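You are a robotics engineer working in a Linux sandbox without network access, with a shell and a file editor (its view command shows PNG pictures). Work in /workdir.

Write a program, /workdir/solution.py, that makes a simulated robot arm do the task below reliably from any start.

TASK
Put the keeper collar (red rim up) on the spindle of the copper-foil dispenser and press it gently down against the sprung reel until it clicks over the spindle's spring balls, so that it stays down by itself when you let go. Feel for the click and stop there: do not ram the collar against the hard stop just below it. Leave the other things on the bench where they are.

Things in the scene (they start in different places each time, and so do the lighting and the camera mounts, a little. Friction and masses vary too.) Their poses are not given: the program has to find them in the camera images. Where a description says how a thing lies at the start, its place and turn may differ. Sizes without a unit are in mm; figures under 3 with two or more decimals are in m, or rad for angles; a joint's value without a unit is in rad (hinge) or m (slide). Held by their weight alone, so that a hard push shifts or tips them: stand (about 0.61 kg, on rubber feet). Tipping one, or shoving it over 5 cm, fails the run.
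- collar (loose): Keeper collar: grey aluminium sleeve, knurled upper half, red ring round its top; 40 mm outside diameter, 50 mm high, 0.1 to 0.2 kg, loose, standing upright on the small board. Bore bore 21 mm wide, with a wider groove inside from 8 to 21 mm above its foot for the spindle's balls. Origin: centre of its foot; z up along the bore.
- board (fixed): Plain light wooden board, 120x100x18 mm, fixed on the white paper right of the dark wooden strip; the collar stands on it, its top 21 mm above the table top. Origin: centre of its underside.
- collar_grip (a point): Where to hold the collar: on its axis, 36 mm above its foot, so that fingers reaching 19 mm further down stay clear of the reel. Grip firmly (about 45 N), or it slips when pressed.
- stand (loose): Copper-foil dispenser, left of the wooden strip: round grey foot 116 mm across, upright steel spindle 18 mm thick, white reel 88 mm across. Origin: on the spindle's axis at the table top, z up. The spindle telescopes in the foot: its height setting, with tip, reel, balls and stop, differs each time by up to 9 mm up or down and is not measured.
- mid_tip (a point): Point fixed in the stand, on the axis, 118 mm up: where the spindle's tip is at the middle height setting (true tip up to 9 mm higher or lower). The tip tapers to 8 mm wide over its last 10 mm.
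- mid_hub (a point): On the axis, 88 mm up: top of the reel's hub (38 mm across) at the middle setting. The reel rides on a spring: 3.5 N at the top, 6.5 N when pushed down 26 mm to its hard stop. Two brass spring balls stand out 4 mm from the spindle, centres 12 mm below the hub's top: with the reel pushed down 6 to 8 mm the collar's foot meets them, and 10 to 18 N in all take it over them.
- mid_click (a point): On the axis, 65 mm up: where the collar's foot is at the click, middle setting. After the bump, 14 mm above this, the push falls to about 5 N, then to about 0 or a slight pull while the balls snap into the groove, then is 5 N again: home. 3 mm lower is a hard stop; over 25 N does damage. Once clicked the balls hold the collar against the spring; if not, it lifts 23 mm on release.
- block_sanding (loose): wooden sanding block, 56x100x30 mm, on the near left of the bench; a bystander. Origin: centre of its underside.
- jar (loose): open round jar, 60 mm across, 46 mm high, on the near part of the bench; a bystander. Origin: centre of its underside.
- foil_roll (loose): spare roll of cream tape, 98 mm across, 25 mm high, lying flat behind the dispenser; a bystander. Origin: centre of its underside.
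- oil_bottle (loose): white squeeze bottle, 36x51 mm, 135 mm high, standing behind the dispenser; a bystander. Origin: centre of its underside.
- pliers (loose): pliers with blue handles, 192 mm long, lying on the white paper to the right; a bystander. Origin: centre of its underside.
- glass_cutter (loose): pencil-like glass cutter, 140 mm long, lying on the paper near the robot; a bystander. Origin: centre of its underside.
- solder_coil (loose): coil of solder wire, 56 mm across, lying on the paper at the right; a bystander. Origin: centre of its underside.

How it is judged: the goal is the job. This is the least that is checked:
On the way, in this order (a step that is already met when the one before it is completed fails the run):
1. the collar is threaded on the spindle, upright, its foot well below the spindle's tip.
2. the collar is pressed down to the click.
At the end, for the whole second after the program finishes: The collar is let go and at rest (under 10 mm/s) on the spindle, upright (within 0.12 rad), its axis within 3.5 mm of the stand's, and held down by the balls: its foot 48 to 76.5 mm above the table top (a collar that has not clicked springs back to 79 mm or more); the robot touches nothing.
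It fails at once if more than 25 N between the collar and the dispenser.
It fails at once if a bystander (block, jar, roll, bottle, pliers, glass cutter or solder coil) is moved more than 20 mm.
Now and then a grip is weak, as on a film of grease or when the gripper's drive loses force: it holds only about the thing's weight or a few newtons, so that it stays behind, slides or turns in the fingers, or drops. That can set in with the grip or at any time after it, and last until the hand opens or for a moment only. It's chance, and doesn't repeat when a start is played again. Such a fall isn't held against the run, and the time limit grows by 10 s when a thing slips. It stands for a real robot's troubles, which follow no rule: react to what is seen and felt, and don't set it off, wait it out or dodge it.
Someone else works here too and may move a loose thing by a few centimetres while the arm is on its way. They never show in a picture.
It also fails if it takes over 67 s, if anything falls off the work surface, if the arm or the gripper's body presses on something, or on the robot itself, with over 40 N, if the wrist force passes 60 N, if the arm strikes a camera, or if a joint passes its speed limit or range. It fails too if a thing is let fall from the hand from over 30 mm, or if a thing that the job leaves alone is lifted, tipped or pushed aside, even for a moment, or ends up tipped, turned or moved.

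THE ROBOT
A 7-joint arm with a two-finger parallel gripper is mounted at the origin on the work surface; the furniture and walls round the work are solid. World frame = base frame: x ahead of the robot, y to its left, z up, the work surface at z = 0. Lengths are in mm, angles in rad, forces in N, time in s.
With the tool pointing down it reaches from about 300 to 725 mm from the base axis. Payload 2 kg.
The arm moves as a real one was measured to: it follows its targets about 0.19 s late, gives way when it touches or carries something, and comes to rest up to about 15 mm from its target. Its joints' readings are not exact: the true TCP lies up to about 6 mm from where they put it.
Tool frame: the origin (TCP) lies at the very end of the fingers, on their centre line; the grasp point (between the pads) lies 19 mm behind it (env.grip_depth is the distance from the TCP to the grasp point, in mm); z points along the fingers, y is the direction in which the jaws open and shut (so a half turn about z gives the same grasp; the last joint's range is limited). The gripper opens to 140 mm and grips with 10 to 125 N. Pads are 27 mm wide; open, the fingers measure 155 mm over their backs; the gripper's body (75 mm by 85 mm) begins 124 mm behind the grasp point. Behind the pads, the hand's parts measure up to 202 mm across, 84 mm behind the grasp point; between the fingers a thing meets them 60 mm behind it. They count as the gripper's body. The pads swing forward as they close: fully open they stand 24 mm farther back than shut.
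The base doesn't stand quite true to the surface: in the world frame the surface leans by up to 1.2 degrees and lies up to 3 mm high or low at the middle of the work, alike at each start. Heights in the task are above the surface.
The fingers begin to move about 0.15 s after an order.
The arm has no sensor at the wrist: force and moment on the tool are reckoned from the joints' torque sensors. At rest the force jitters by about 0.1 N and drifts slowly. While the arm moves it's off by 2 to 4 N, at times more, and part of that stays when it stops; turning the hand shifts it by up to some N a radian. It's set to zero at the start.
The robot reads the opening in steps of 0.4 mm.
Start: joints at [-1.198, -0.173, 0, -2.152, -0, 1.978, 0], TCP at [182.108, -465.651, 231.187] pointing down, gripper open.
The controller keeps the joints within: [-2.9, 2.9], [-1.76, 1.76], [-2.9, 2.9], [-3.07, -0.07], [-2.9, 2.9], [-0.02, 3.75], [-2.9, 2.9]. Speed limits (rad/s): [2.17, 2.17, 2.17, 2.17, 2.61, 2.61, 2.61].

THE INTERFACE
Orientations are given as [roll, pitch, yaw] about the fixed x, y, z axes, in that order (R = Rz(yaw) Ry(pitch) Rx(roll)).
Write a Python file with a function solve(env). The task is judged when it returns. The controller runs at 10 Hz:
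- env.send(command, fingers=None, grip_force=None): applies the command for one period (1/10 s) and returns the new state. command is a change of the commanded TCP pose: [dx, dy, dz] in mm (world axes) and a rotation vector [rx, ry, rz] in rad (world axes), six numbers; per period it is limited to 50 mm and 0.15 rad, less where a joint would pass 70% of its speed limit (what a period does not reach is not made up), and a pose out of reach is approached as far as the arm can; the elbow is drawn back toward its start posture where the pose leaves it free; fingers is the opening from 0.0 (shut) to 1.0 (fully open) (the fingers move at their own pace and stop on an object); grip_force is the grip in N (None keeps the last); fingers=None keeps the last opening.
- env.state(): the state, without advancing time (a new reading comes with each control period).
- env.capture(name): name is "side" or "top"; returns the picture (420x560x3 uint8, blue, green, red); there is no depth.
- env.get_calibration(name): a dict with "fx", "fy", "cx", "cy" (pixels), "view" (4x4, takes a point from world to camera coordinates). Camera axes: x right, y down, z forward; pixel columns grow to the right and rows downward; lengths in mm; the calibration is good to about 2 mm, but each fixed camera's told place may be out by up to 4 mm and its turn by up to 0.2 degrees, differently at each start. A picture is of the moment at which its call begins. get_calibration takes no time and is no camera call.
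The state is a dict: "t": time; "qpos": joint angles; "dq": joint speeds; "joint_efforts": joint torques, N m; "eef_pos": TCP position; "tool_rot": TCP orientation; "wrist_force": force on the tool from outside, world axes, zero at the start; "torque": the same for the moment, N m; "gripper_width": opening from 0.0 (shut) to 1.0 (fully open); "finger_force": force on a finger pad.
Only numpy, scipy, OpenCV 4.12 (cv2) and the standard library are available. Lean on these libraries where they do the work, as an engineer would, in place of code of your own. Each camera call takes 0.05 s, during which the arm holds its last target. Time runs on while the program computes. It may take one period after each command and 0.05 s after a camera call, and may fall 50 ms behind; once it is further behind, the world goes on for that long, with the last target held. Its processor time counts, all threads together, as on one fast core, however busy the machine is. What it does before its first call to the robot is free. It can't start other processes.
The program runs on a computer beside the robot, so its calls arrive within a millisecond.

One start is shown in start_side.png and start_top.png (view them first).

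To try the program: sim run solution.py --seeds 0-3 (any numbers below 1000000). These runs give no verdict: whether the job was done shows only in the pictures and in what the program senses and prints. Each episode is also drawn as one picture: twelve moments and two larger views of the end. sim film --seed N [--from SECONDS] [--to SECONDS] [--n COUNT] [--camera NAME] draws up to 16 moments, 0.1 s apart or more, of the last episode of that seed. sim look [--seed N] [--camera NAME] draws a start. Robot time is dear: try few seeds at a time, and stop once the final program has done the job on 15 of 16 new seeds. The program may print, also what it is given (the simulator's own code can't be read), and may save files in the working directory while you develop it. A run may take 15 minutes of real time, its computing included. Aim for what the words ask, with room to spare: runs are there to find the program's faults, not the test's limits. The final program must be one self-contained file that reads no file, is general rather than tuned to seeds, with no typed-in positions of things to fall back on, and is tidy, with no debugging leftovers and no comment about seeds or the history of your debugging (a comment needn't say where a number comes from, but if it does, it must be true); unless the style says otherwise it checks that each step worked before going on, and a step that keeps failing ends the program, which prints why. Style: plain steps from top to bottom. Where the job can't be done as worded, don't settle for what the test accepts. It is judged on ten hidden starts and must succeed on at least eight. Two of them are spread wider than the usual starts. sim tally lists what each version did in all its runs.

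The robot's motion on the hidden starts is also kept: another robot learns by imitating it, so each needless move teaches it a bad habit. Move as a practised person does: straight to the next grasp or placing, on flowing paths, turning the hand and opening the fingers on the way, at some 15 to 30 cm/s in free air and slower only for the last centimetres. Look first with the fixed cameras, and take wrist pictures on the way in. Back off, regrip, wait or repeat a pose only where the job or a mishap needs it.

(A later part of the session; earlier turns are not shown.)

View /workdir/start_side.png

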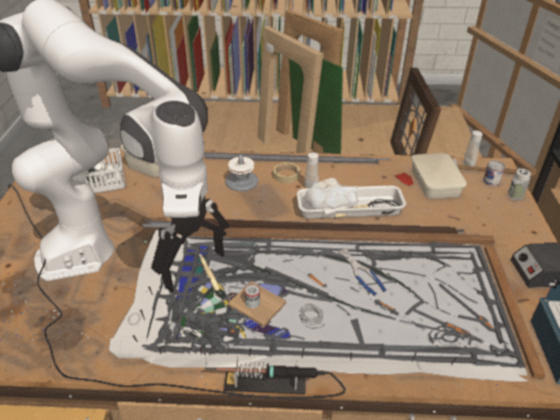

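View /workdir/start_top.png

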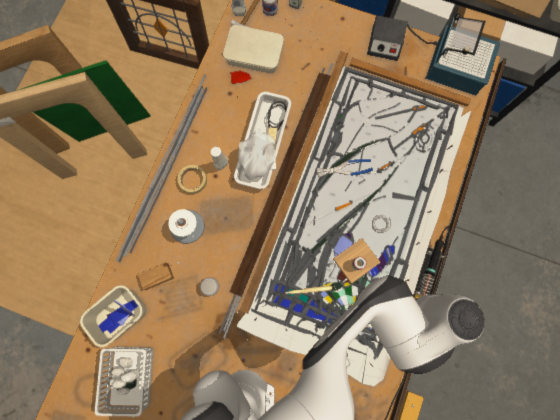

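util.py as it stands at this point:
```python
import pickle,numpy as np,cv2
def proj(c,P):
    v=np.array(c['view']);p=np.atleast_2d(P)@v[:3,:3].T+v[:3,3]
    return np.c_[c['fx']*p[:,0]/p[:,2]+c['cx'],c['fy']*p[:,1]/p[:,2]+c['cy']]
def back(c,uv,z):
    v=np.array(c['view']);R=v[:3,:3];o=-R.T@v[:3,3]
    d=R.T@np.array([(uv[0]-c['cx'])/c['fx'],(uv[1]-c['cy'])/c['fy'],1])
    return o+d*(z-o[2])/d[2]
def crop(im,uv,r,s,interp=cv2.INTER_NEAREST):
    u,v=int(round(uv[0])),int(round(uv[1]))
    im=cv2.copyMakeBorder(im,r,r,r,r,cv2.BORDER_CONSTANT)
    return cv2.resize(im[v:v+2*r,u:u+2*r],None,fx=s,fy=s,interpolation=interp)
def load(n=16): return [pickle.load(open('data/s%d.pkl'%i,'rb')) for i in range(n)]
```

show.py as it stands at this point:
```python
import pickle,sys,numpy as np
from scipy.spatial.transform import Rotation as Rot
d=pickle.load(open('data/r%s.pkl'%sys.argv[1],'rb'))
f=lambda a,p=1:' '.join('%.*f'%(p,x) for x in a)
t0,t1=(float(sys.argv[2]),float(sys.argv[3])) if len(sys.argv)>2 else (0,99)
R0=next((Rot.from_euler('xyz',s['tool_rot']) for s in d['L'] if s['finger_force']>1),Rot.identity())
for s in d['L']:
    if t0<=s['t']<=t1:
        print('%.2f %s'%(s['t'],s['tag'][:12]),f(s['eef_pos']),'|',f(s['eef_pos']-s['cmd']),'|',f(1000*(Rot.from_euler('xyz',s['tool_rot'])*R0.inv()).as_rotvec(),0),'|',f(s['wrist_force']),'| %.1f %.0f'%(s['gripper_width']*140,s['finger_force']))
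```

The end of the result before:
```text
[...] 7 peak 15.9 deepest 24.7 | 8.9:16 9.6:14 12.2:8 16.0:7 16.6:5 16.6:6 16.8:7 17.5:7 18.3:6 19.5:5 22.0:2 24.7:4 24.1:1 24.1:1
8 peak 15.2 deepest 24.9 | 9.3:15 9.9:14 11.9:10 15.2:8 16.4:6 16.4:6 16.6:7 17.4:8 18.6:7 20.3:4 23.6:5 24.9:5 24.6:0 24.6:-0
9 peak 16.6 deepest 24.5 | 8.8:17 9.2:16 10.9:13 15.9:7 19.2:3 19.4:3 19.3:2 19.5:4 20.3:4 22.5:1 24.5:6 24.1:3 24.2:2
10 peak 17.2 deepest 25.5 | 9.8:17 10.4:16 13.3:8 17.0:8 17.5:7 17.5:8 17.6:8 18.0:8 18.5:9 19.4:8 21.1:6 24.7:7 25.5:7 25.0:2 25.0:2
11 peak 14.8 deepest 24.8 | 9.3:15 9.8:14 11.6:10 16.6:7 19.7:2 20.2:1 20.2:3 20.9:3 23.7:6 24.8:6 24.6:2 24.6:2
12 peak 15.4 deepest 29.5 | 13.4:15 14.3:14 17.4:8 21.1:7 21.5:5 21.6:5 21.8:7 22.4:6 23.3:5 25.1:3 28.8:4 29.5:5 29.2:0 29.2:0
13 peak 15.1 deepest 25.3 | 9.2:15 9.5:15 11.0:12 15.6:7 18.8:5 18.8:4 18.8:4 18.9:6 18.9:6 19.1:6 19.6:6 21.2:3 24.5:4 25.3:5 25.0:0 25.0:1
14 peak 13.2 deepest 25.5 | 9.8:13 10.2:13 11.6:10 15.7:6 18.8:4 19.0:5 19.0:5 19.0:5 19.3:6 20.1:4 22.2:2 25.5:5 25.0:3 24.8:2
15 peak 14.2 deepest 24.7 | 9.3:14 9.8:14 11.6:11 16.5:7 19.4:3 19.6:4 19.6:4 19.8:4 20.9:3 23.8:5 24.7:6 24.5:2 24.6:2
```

```bash
cd /workdir; python3 show.py 12 0 11 | cut -d' ' -f1-19; cat > t3.py <<'E'
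from util import *
import sys,re
src=open('solution.py').read()
src=re.sub(r'\n( +)(return .* if score >)',r'\n\1SC.append(round(score,2))\n\1\2',src)
SC=[];exec(src)
np.set_printoptions(precision=1,suppress=True,linewidth=200)
class E:
    def __init__(s,d): s.d=d
    def get_calibration(s,n): return s.d['c'+n]
tiles=[]
for k in sys.argv[1:]:
    d=pickle.load(open('data/r%s.pkl'%k,'rb'));e=Eyes(E(d));P=d['P']
    e.top.image,e.side.image=np.float32(P[0]['im']),np.float32(P[1]['im'])
    SC.clear();c0=e.collar(np.append(WORK_CENTRE,71),WORK_REACH,PLAIN);r0=e.reel(np.append(WORK_CENTRE,82),WORK_REACH);s0=list(SC);SC.clear()
    Q=[p for p in P if 'sight' in p['tag']]
    if not Q: continue
    a,b=Q[:2]
    e.top.image,e.side.image=np.float32(a['im']),np.float32(b['im'])
    r=e.reel(r0,60);tcp=a['s']['eef_pos'];c=e.collar(tcp+[2,4,33],25)
    g=next(s for s in d['L'] if s['finger_force']>20)
    n=next(s for s in d['L'] if s['t']>b['s']['t'])
    print(k,s0,SC,'reel',r-r0,'inhand',c-tcp,'at grip',c0-g['eef_pos'],'mv',b['s']['eef_pos']-tcp,n['eef_pos']-tcp)
    t=[]
    for cam,p in((e.top,a),(e.side,b)):
        ctr=np.round(cam.project((r+c)/2));im=crop(p['im'],ctr,26,5,cv2.INTER_CUBIC)
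        for q,R in((r,44),(c,20)):
            for u in cam.project(q+R*CIRCLE[::2]): cv2.circle(im,tuple(np.round((u-ctr+26.5)*5-.5).astype(int).tolist()),1,(0,255,0),-1)
        cv2.putText(im,k,(2,14),0,0.5,(0,255,0));t.append(im)
    tiles.append(np.vstack(t))
tiles+=[tiles[0]*0]*(-len(tiles)%7)
cv2.imwrite('z.png',np.vstack([np.hstack(tiles[i:i+7]) for i in range(0,len(tiles),7)]))
E
python3 t3.py $(seq 2 15)
```

View /workdir/z.png

```text
0.30 grasp/move 182.1 -465.6 229.7 | -3.6 -3.5 2.3 | 257 -19 807 | -0.2 0.0 0.1 | 140.2
0.40 grasp/move 182.6 -465.2 229.5 | -10.3 -10.0 6.7 | 257 -19 808 | -0.9 0.5 -0.3 | 129.9
0.50 grasp/move 185.6 -462.4 227.2 | -18.5 -17.7 11.4 | 260 -19 794 | -3.0 -1.2 -0.0 | 105.0
0.60 grasp/move 193.8 -457.5 221.4 | -25.1 -27.0 14.9 | 257 -20 765 | -4.0 -1.2 0.3 | 85.3
0.70 grasp/move 207.7 -448.3 212.8 | -28.4 -35.0 16.9 | 248 -20 721 | -2.9 -0.0 1.5 | 84.9
0.80 grasp/move 226.4 -434.0 202.7 | -26.2 -38.2 16.8 | 235 -21 665 | -2.5 -1.2 0.1 | 84.9
0.90 grasp/move 247.1 -415.4 191.9 | -21.2 -36.8 15.9 | 218 -23 600 | -3.0 0.7 0.6 | 84.9
1.00 grasp/move 266.2 -395.2 181.5 | -17.7 -33.0 15.2 | 197 -21 528 | -2.5 0.1 -1.2 | 84.9
1.10 grasp/move 282.6 -375.3 171.6 | -17.0 -28.7 15.2 | 173 -17 451 | -2.6 1.9 0.4 | 84.9
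1.20 grasp/move 297.0 -356.9 162.2 | -18.2 -25.0 15.7 | 146 -11 371 | -3.0 1.6 -0.8 | 84.9
1.30 grasp/move 310.4 -339.8 152.7 | -20.5 -22.8 16.7 | 119 -6 293 | -1.2 1.6 0.5 | 84.9
1.40 grasp/move 322.6 -323.9 144.0 | -22.3 -20.1 17.6 | 90 -1 218 | -1.7 1.7 0.2 | 84.9
1.50 grasp/move 334.2 -309.0 136.1 | -23.6 -16.3 18.4 | 61 3 152 | -1.6 0.4 -1.5 | 84.9
1.60 grasp/move 345.4 -296.1 128.2 | -24.2 -12.2 18.4 | 36 6 96 | -2.4 -0.1 1.3 | 84.9
1.70 grasp/move 354.9 -285.1 119.4 | -24.7 -7.8 16.4 | 17 7 53 | -1.8 1.3 0.8 | 84.9
1.80 grasp/move 363.1 -276.4 110.8 | -24.2 -3.7 13.1 | 5 8 26 | -2.1 0.7 -1.4 | 84.9
1.95 grasp/move 374.4 -268.4 101.1 | -17.8 2.0 12.0 | 1 8 9 | -1.3 2.4 0.1 | 84.9
2.05 grasp/move 379.7 -266.8 96.0 | -14.4 4.1 17.8 | -0 7 4 | -1.5 1.1 0.6 | 84.9
2.15 grasp/move 383.8 -266.5 89.3 | -12.3 3.7 22.0 | -3 6 3 | -2.0 1.9 -0.2 | 84.9
2.25 grasp/move 386.1 -266.7 80.1 | -11.9 2.2 24.0 | -4 6 2 | -2.0 1.5 1.3 | 84.9
2.35 grasp/move 387.7 -266.5 69.3 | -12.2 0.8 23.0 | -4 6 0 | -2.3 -0.1 1.1 | 84.9
2.45 grasp/move 389.3 -265.4 58.1 | -12.4 0.4 18.1 | -2 7 -0 | -1.8 0.9 -0.4 | 84.9
2.55 grasp/move 390.8 -263.3 47.9 | -12.5 1.2 10.5 | 1 8 -1 | -2.3 1.2 -0.4 | 84.9
2.65 grasp/settle 392.6 -261.1 40.6 | -12.2 2.7 3.1 | 5 9 -2 | -2.5 0.8 -0.5 | 84.9
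2.75 grasp/settle 394.6 -259.4 37.0 | -11.5 4.2 -1.1 | 7 10 -2 | -1.5 1.2 -0.9 | 84.9
2.85 grasp/settle 397.2 -258.7 36.4 | -9.9 5.0 -2.4 | 8 9 -2 | -0.8 1.4 -0.1 | 84.9
2.95 grasp/settle 399.7 -259.0 37.3 | -7.6 5.1 -2.1 | 7 6 -1 | -0.1 1.8 -0.2 | 84.9
3.10 grasp/grip 402.0 -260.0 38.7 | -5.4 4.0 -0.6 | 4 3 -0 | -0.6 0.4 0.3 | 84.9
3.20 grasp/grip 402.3 -260.5 39.0 | -5.0 3.6 -0.3 | 3 2 -0 | -0.8 0.3 -0.1 | 75.0
3.30 grasp/grip 402.2 -260.8 39.0 | -5.2 3.2 -0.4 | 2 3 -1 | -2.0 0.5 0.1 | 50.1
3.40 grasp/grip 403.9 -261.7 40.4 | -3.4 2.4 1.1 | 0 0 0 | -0.3 0.7 -2.0 | 38.4
3.50 grasp/grip 403.8 -261.4 39.7 | -3.6 2.7 0.3 | 1 1 0 | -3.6 2.6 1.3 | 38.4
3.60 carry/move 403.9 -261.5 39.7 | -3.4 2.5 -5.5 | -0 2 1 | -2.6 2.8 1.3 | 38.4
3.70 carry/move 404.1 -261.7 39.8 | -3.2 2.3 -16.4 | -1 2 1 | -1.7 2.0 -2.0 | 38.4
3.80 carry/move 405.1 -262.5 40.9 | -2.1 1.4 -32.2 | -2 -0 -0 | -2.5 1.7 -4.4 | 38.4
3.90 carry/move 406.4 -263.5 46.6 | -0.5 0.1 -49.9 | -3 -1 -8 | -2.0 2.4 -5.0 | 38.4
4.00 carry/move 407.5 -264.7 60.5 | -1.2 -5.4 -56.5 | -3 1 -13 | -2.6 1.0 -3.9 | 38.4
4.10 carry/move 409.8 -265.4 81.5 | -3.0 -14.4 -52.7 | -6 1 -16 | -2.6 0.1 -2.9 | 38.4
4.20 carry/move 413.2 -262.5 104.6 | -5.7 -23.8 -43.4 | -11 -1 -17 | -2.2 -0.2 -1.6 | 38.4
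4.30 carry/move 417.8 -254.3 125.2 | -9.4 -31.7 -32.9 | -16 -5 -17 | -1.3 1.0 -2.6 | 38.4
4.40 carry/move 423.6 -241.1 141.1 | -14.2 -37.8 -22.8 | -17 -6 -8 | -1.9 0.1 -0.5 | 38.4
4.50 carry/move 431.2 -224.1 151.8 | -19.7 -42.7 -13.0 | -16 -6 4 | -3.5 1.6 -1.8 | 38.4
4.60 carry/move 440.9 -204.0 157.9 | -23.9 -44.4 -6.8 | -16 -7 10 | -3.2 0.6 -1.1 | 38.4
4.70 carry/move 451.6 -181.8 161.2 | -27.7 -43.5 -3.2 | -20 -9 14 | -1.8 2.2 -2.0 | 38.4
4.80 carry/move 463.6 -158.7 162.3 | -30.9 -41.2 -1.3 | -21 -12 17 | -3.6 0.4 -1.9 | 38.4
4.90 carry/move 476.8 -135.7 162.1 | -33.6 -38.5 -0.8 | -18 -14 17 | -2.9 0.7 -1.8 | 38.4
5.00 carry/move 490.8 -113.1 161.2 | -35.5 -36.0 -1.1 | -12 -16 15 | -2.1 0.4 -0.7 | 38.8
5.10 carry/move 505.4 -90.9 160.2 | -36.9 -33.9 -1.9 | -3 -16 13 | -2.4 0.5 -1.5 | 39.2
5.20 carry/move 520.3 -70.1 159.6 | -37.9 -33.2 -2.8 | 3 -16 11 | -2.3 0.1 -1.4 | 39.2
5.30 carry/move 535.6 -50.3 159.4 | -38.1 -32.7 -3.5 | 5 -15 11 | -2.7 1.5 -3.3 | 39.2
5.40 carry/move 550.9 -30.5 159.6 | -36.2 -29.6 -3.9 | 7 -15 11 | -1.2 1.0 0.1 | 39.2
5.50 carry/move 565.6 -11.1 159.9 | -32.8 -24.3 -4.2 | 8 -14 12 | -1.9 1.1 -2.3 | 39.2
5.60 carry/move 578.7 6.4 160.1 | -28.6 -18.1 -4.6 | 10 -13 12 | -1.6 0.9 -1.9 | 39.2
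5.70 carry/move 589.9 20.5 160.0 | -24.2 -12.5 -5.3 | 12 -11 12 | -1.7 2.3 -2.8 | 39.2
5.80 carry/move 599.2 31.2 159.7 | -19.4 -7.7 -6.2 | 13 -9 11 | -2.3 1.5 -1.3 | 39.2
5.90 carry/move 606.5 38.8 159.4 | -14.4 -3.4 -7.3 | 14 -7 9 | -2.8 1.4 -2.4 | 39.2
6.00 carry/move 612.0 43.3 159.3 | -8.9 0.3 -8.1 | 13 -6 9 | -1.3 2.2 -1.6 | 39.2
6.10 carry/settle 615.6 45.0 159.5 | -4.7 1.3 -8.8 | 9 -5 9 | 0.3 1.8 -0.7 | 39.2
6.20 carry/settle 617.6 44.8 160.1 | -1.8 -0.1 -9.0 | 5 -6 8 | -2.0 1.2 -1.7 | 39.2
6.30 carry/settle 618.4 43.9 161.1 | 0.3 -2.5 -8.7 | -1 -6 8 | -1.9 0.5 -2.4 | 39.2
6.40 carry/settle 618.9 43.6 161.8 | 2.2 -4.3 -8.4 | -6 -7 8 | -0.7 0.2 -2.1 | 39.2
6.50 carry/settle 619.1 44.0 161.9 | 3.8 -5.4 -8.6 | -10 -8 10 | -1.2 0.1 -2.5 | 39.2
6.60 carry/settle 618.7 45.4 161.4 | 4.9 -5.5 -9.2 | -12 -7 11 | -1.3 -0.9 -2.2 | 39.2
6.70 carry/settle 618.1 47.3 160.9 | 5.9 -5.1 -10.1 | -12 -6 11 | -1.1 -0.3 -1.0 | 39.2
6.80 carry/settle 617.6 49.1 160.4 | 6.6 -4.2 -11.0 | -12 -5 11 | -0.4 0.6 -0.4 | 39.2
7.00 thread/move 616.9 51.6 160.5 | 6.3 -1.5 -6.1 | -12 -5 11 | 0.7 1.9 -0.6 | 39.2
7.10 thread/move 616.7 51.7 160.4 | 6.1 -0.5 -1.0 | -13 -4 9 | 0.5 1.6 -0.6 | 39.2
7.20 thread/move 615.8 50.8 159.4 | 5.2 -0.4 3.7 | -14 -2 7 | -0.6 1.6 -1.0 | 39.2
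7.30 thread/move 613.4 49.0 156.9 | 2.3 -1.3 7.6 | -17 4 4 | -2.9 1.3 -0.2 | 39.2
7.40 thread/move 611.4 47.4 152.8 | -0.8 -2.5 9.5 | -19 8 2 | -1.3 0.8 -0.9 | 39.2
7.50 thread/settl 610.6 46.2 147.7 | -2.7 -4.0 5.9 | -20 9 1 | -2.1 0.9 -0.8 | 39.2
7.60 thread/settl 610.5 45.5 142.8 | -4.3 -5.1 2.5 | -21 10 0 | -1.0 1.6 -1.0 | 39.2
7.70 thread/settl 611.1 45.5 139.6 | -5.2 -5.6 0.8 | -21 11 -1 | -1.5 0.5 -1.6 | 39.2
7.80 thread/settl 611.7 45.9 137.5 | -6.1 -5.7 -0.2 | -22 10 -1 | -1.8 1.3 -1.2 | 39.2
7.90 thread/settl 612.1 46.4 136.0 | -7.1 -5.6 -1.1 | -22 10 -2 | -1.4 -0.0 -1.4 | 39.2
8.00 thread/settl 612.4 46.8 135.0 | -8.1 -5.5 -1.9 | -22 10 -2 | -1.5 0.4 -0.4 | 39.2
8.10 thread/settl 612.7 47.0 134.2 | -9.1 -5.5 -2.8 | -23 9 -3 | -1.9 0.6 -1.0 | 39.2
8.20 thread/settl 613.0 47.0 133.7 | -10.0 -5.5 -3.5 | -23 9 -4 | -1.2 0.2 -1.7 | 39.2
8.30 thread/move 613.9 47.1 133.7 | -10.2 -5.5 -0.9 | -24 8 -6 | -2.4 0.2 -1.4 | 39.2
8.40 thread/move 615.0 47.2 133.4 | -10.1 -5.4 1.4 | -24 7 -8 | -2.0 0.4 -1.3 | 39.2
8.50 thread/move 615.9 47.4 131.8 | -9.7 -5.3 2.6 | -24 7 -9 | -1.2 1.6 -2.3 | 39.2
8.60 thread/move 616.8 47.5 129.1 | -9.3 -5.2 2.8 | -24 7 -9 | -1.8 2.3 -1.6 | 39.2
8.70 thread/move 617.5 47.5 125.9 | -8.8 -5.1 2.6 | -24 7 -10 | -1.3 1.5 -1.3 | 39.2
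8.80 thread/lower 618.1 47.6 122.7 | -8.1 -5.0 2.4 | -24 7 -10 | -1.6 1.4 -1.1 | 39.2
8.90 thread/lower 619.0 47.8 119.8 | -7.2 -4.8 2.5 | -24 7 -10 | -3.3 2.3 -1.4 | 39.2
9.00 thread/lower 619.6 47.9 117.0 | -6.6 -4.8 2.7 | -24 7 -11 | -1.6 1.9 -0.3 | 39.2
9.10 thread/lower 620.1 48.0 114.3 | -6.0 -4.7 3.0 | -24 7 -11 | -1.3 1.6 1.1 | 39.2
9.20 thread/lower 620.8 48.2 111.6 | -5.4 -4.5 3.3 | -24 7 -11 | -1.0 0.8 0.5 | 39.2
9.30 thread/lower 621.4 48.3 108.9 | -4.8 -4.4 3.6 | -24 7 -11 | -1.0 1.0 -0.3 | 39.2
9.40 press/lower 621.7 48.5 106.1 | -4.5 -4.2 3.0 | -24 7 -12 | -2.2 0.5 -1.2 | 39.2
9.50 press/lower 621.7 48.6 103.5 | -4.4 -4.1 2.6 | -24 9 -12 | -2.0 -0.5 -0.5 | 39.2
9.60 press/lower 621.9 48.7 101.2 | -4.3 -4.0 2.5 | -24 10 -12 | -2.2 0.7 -1.1 | 39.2
9.70 press/lower 621.8 48.6 100.6 | -4.4 -4.0 4.1 | -25 10 -13 | -3.1 0.9 2.7 | 39.2
9.80 press/lower 621.8 48.7 100.7 | -4.3 -4.0 6.4 | -26 10 -13 | -3.6 0.5 2.8 | 39.2
9.90 press/lower 621.8 48.7 100.5 | -4.3 -4.0 8.4 | -26 9 -13 | -3.5 0.3 2.8 | 39.2
10.00 press/lower 621.8 48.7 99.6 | -4.2 -3.9 9.7 | -26 9 -13 | -3.5 1.8 3.0 | 39.2
10.10 press/lower 621.8 48.8 98.2 | -4.2 -3.8 10.5 | -26 8 -13 | -3.2 1.8 2.0 | 39.2
10.20 press/lower 622.0 49.2 96.7 | -4.0 -3.4 11.2 | -25 7 -13 | -2.2 2.0 2.2 | 39.2
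10.30 press/lower 622.1 49.5 94.8 | -3.9 -3.1 11.5 | -25 7 -13 | -1.8 2.5 2.1 | 38.4
10.40 press/lower 621.9 49.5 92.7 | -4.1 -3.1 11.6 | -25 7 -13 | -2.5 1.3 3.6 | 38.4
10.50 press/lower 621.9 49.5 90.6 | -4.1 -3.1 11.7 | -25 7 -12 | -3.0 1.4 3.2 | 38.4
10.60 press/lower 621.8 49.5 88.8 | -4.2 -3.1 12.1 | -26 7 -12 | -3.3 1.8 5.6 | 38.4
10.70 press/lower 621.7 49.4 88.6 | -4.3 -3.2 14.1 | -26 7 -12 | -3.5 2.1 6.4 | 38.4
10.80 press/lower 621.7 49.4 88.4 | -4.2 -3.2 16.1 | -27 7 -12 | -3.7 1.6 7.5 | 38.4
10.90 press/lower 621.7 49.4 88.2 | -4.2 -3.2 18.1 | -27 7 -12 | -4.4 0.9 8.6 | 38.4
11.00 press/lower 621.7 49.4 88.0 | -4.0 -3.2 20.1 | -28 6 -12 | -4.7 0.9 9.8 | 38.4
2 [0.9, 0.87, 0.78, 0.86, 0.68] [0.59, 0.65, 0.76, 0.9] reel [ 15.2 -10.9   2.8] inhand [-2.5  5.  42.7] at grip [ 1.1  7.4 38.9] mv [-0.1 -0.1 -0.2] [-0.4 -0.6 -0.5]
3 [0.77, 0.92, 0.77, 0.86, 0.36] [0.52, 0.42, 0.83, 0.89] reel [-14.8  20.7   1. ] inhand [ 0.7  6.2 32.1] at grip [-0.7  5.7 33.2] mv [1.  0.2 1. ] [ 2.9 -0.5  3.1]
4 [0.9, 0.87, 0.77, 0.86, 0.67] [0.59, 0.46, 0.83, 0.89] reel [-0.3 -1.1 -0.6] inhand [-3.8  7.3 34.6] at grip [-1.   8.2 31.7] mv [-0.3  0.5 -0.2] [-0.9  2.  -0.4]
5 [0.94, 0.87, 0.78, 0.87, 0.73] [0.55, 0.68, 0.78, 0.9] reel [ 1.2  1.3 -0.3] inhand [-3.7  6.9 39.8] at grip [ 0.6  8.4 35. ] mv [ 0.4 -0.2  1.1] [ 1.2 -0.4  3.3]
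6 [0.9, 0.92, 0.72, 0.83, 0.71] [0.49, 0.65, 0.77, 0.91] reel [ 0.5 -0.5 -0.2] inhand [ 0.7  6.  34.6] at grip [-2.2  8.  35.4] mv [ 0.8 -0.2  0.2] [ 1.9 -2.2  1. ]
7 [0.94, 0.88, 0.77, 0.86, 0.7] [0.62, 0.53, 0.83, 0.87] reel [ 0.5  1.2 -2.5] inhand [-2.9  7.3 32.6] at grip [ 0.3  8.4 31. ] mv [ 1.1  1.1 -0. ] [3.6 0.9 0.3]
8 [0.88, 0.87, 0.78, 0.87, 0.67] [0.56, 0.34, 0.85, 0.9] reel [ 8.9 13.8 -1.1] inhand [ 1.   6.6 32.1] at grip [ 0.2  6.5 30.9] mv [ 1.3  1.4 -0.1] [4.3 1.6 0.2]
9 [0.96, 0.89, 0.77, 0.86, 0.66] [0.69, 0.63, 0.84, 0.85] reel [-17.3  -8.8  -1.6] inhand [-3.8  4.7 36.7] at grip [-0.3  5.5 33.5] mv [ 0.1  0.6 -0.1] [0.1 2.1 0.3]
10 [0.95, 0.93, 0.76, 0.84, 0.61] [0.66, 0.57, 0.81, 0.93] reel [-0.2  0.2  0.5] inhand [-4.   7.1 36.7] at grip [ 1.2  7.7 34.1] mv [-0.2  0.3 -0.1] [-0.4  0.7 -0.3]
11 [0.91, 0.89, 0.74, 0.84, 0.3] [0.55, 0.59, 0.85, 0.89] reel [-0.5 -3.3 11.3] inhand [-5.6  6.  38.7] at grip [ 0.7  8.6 36.2] mv [ 0.5  1.  -0.5] [ 2.   1.6 -1.2]
12 [0.88, 0.89, 0.76, 0.85, 0.71] [0.59, 0.66, 0.76, 0.86] reel [-2.  -1.7  1.2] inhand [-4.9  7.3 30.1] at grip [-3.7  5.8 30.9] mv [-0.2  0.8 -0.1] [-0.6  2.5  0.1]
13 [0.95, 0.92, 0.76, 0.85, 0.73] [0.65, 0.69, 0.82, 0.93] reel [-18.3 -27.4   0.9] inhand [-1.2  8.2 34.6] at grip [ 0.5  7.4 32.4] mv [0.1 0.6 0.3] [0.1 2.1 0.8]
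14 [0.95, 0.93, 0.75, 0.82, 0.66] [0.66, 0.63, 0.82, 0.93] reel [-1.4 -0.6  0.6] inhand [-2.4 10.5 30.8] at grip [-0.2  7.3 30.8] mv [-0.1  0.4 -0.1] [-0.3  0.8 -0.3]
15 [0.95, 0.9, 0.76, 0.85, 0.71] [0.57, 0.65, 0.82, 0.92] reel [ 0.5  1.4 -1.1] inhand [-2.1  8.9 29.3] at grip [ 0.7  6.7 28.4] mv [ 0.5  0.6 -0.3] [ 1.3  2.  -0.7]
```

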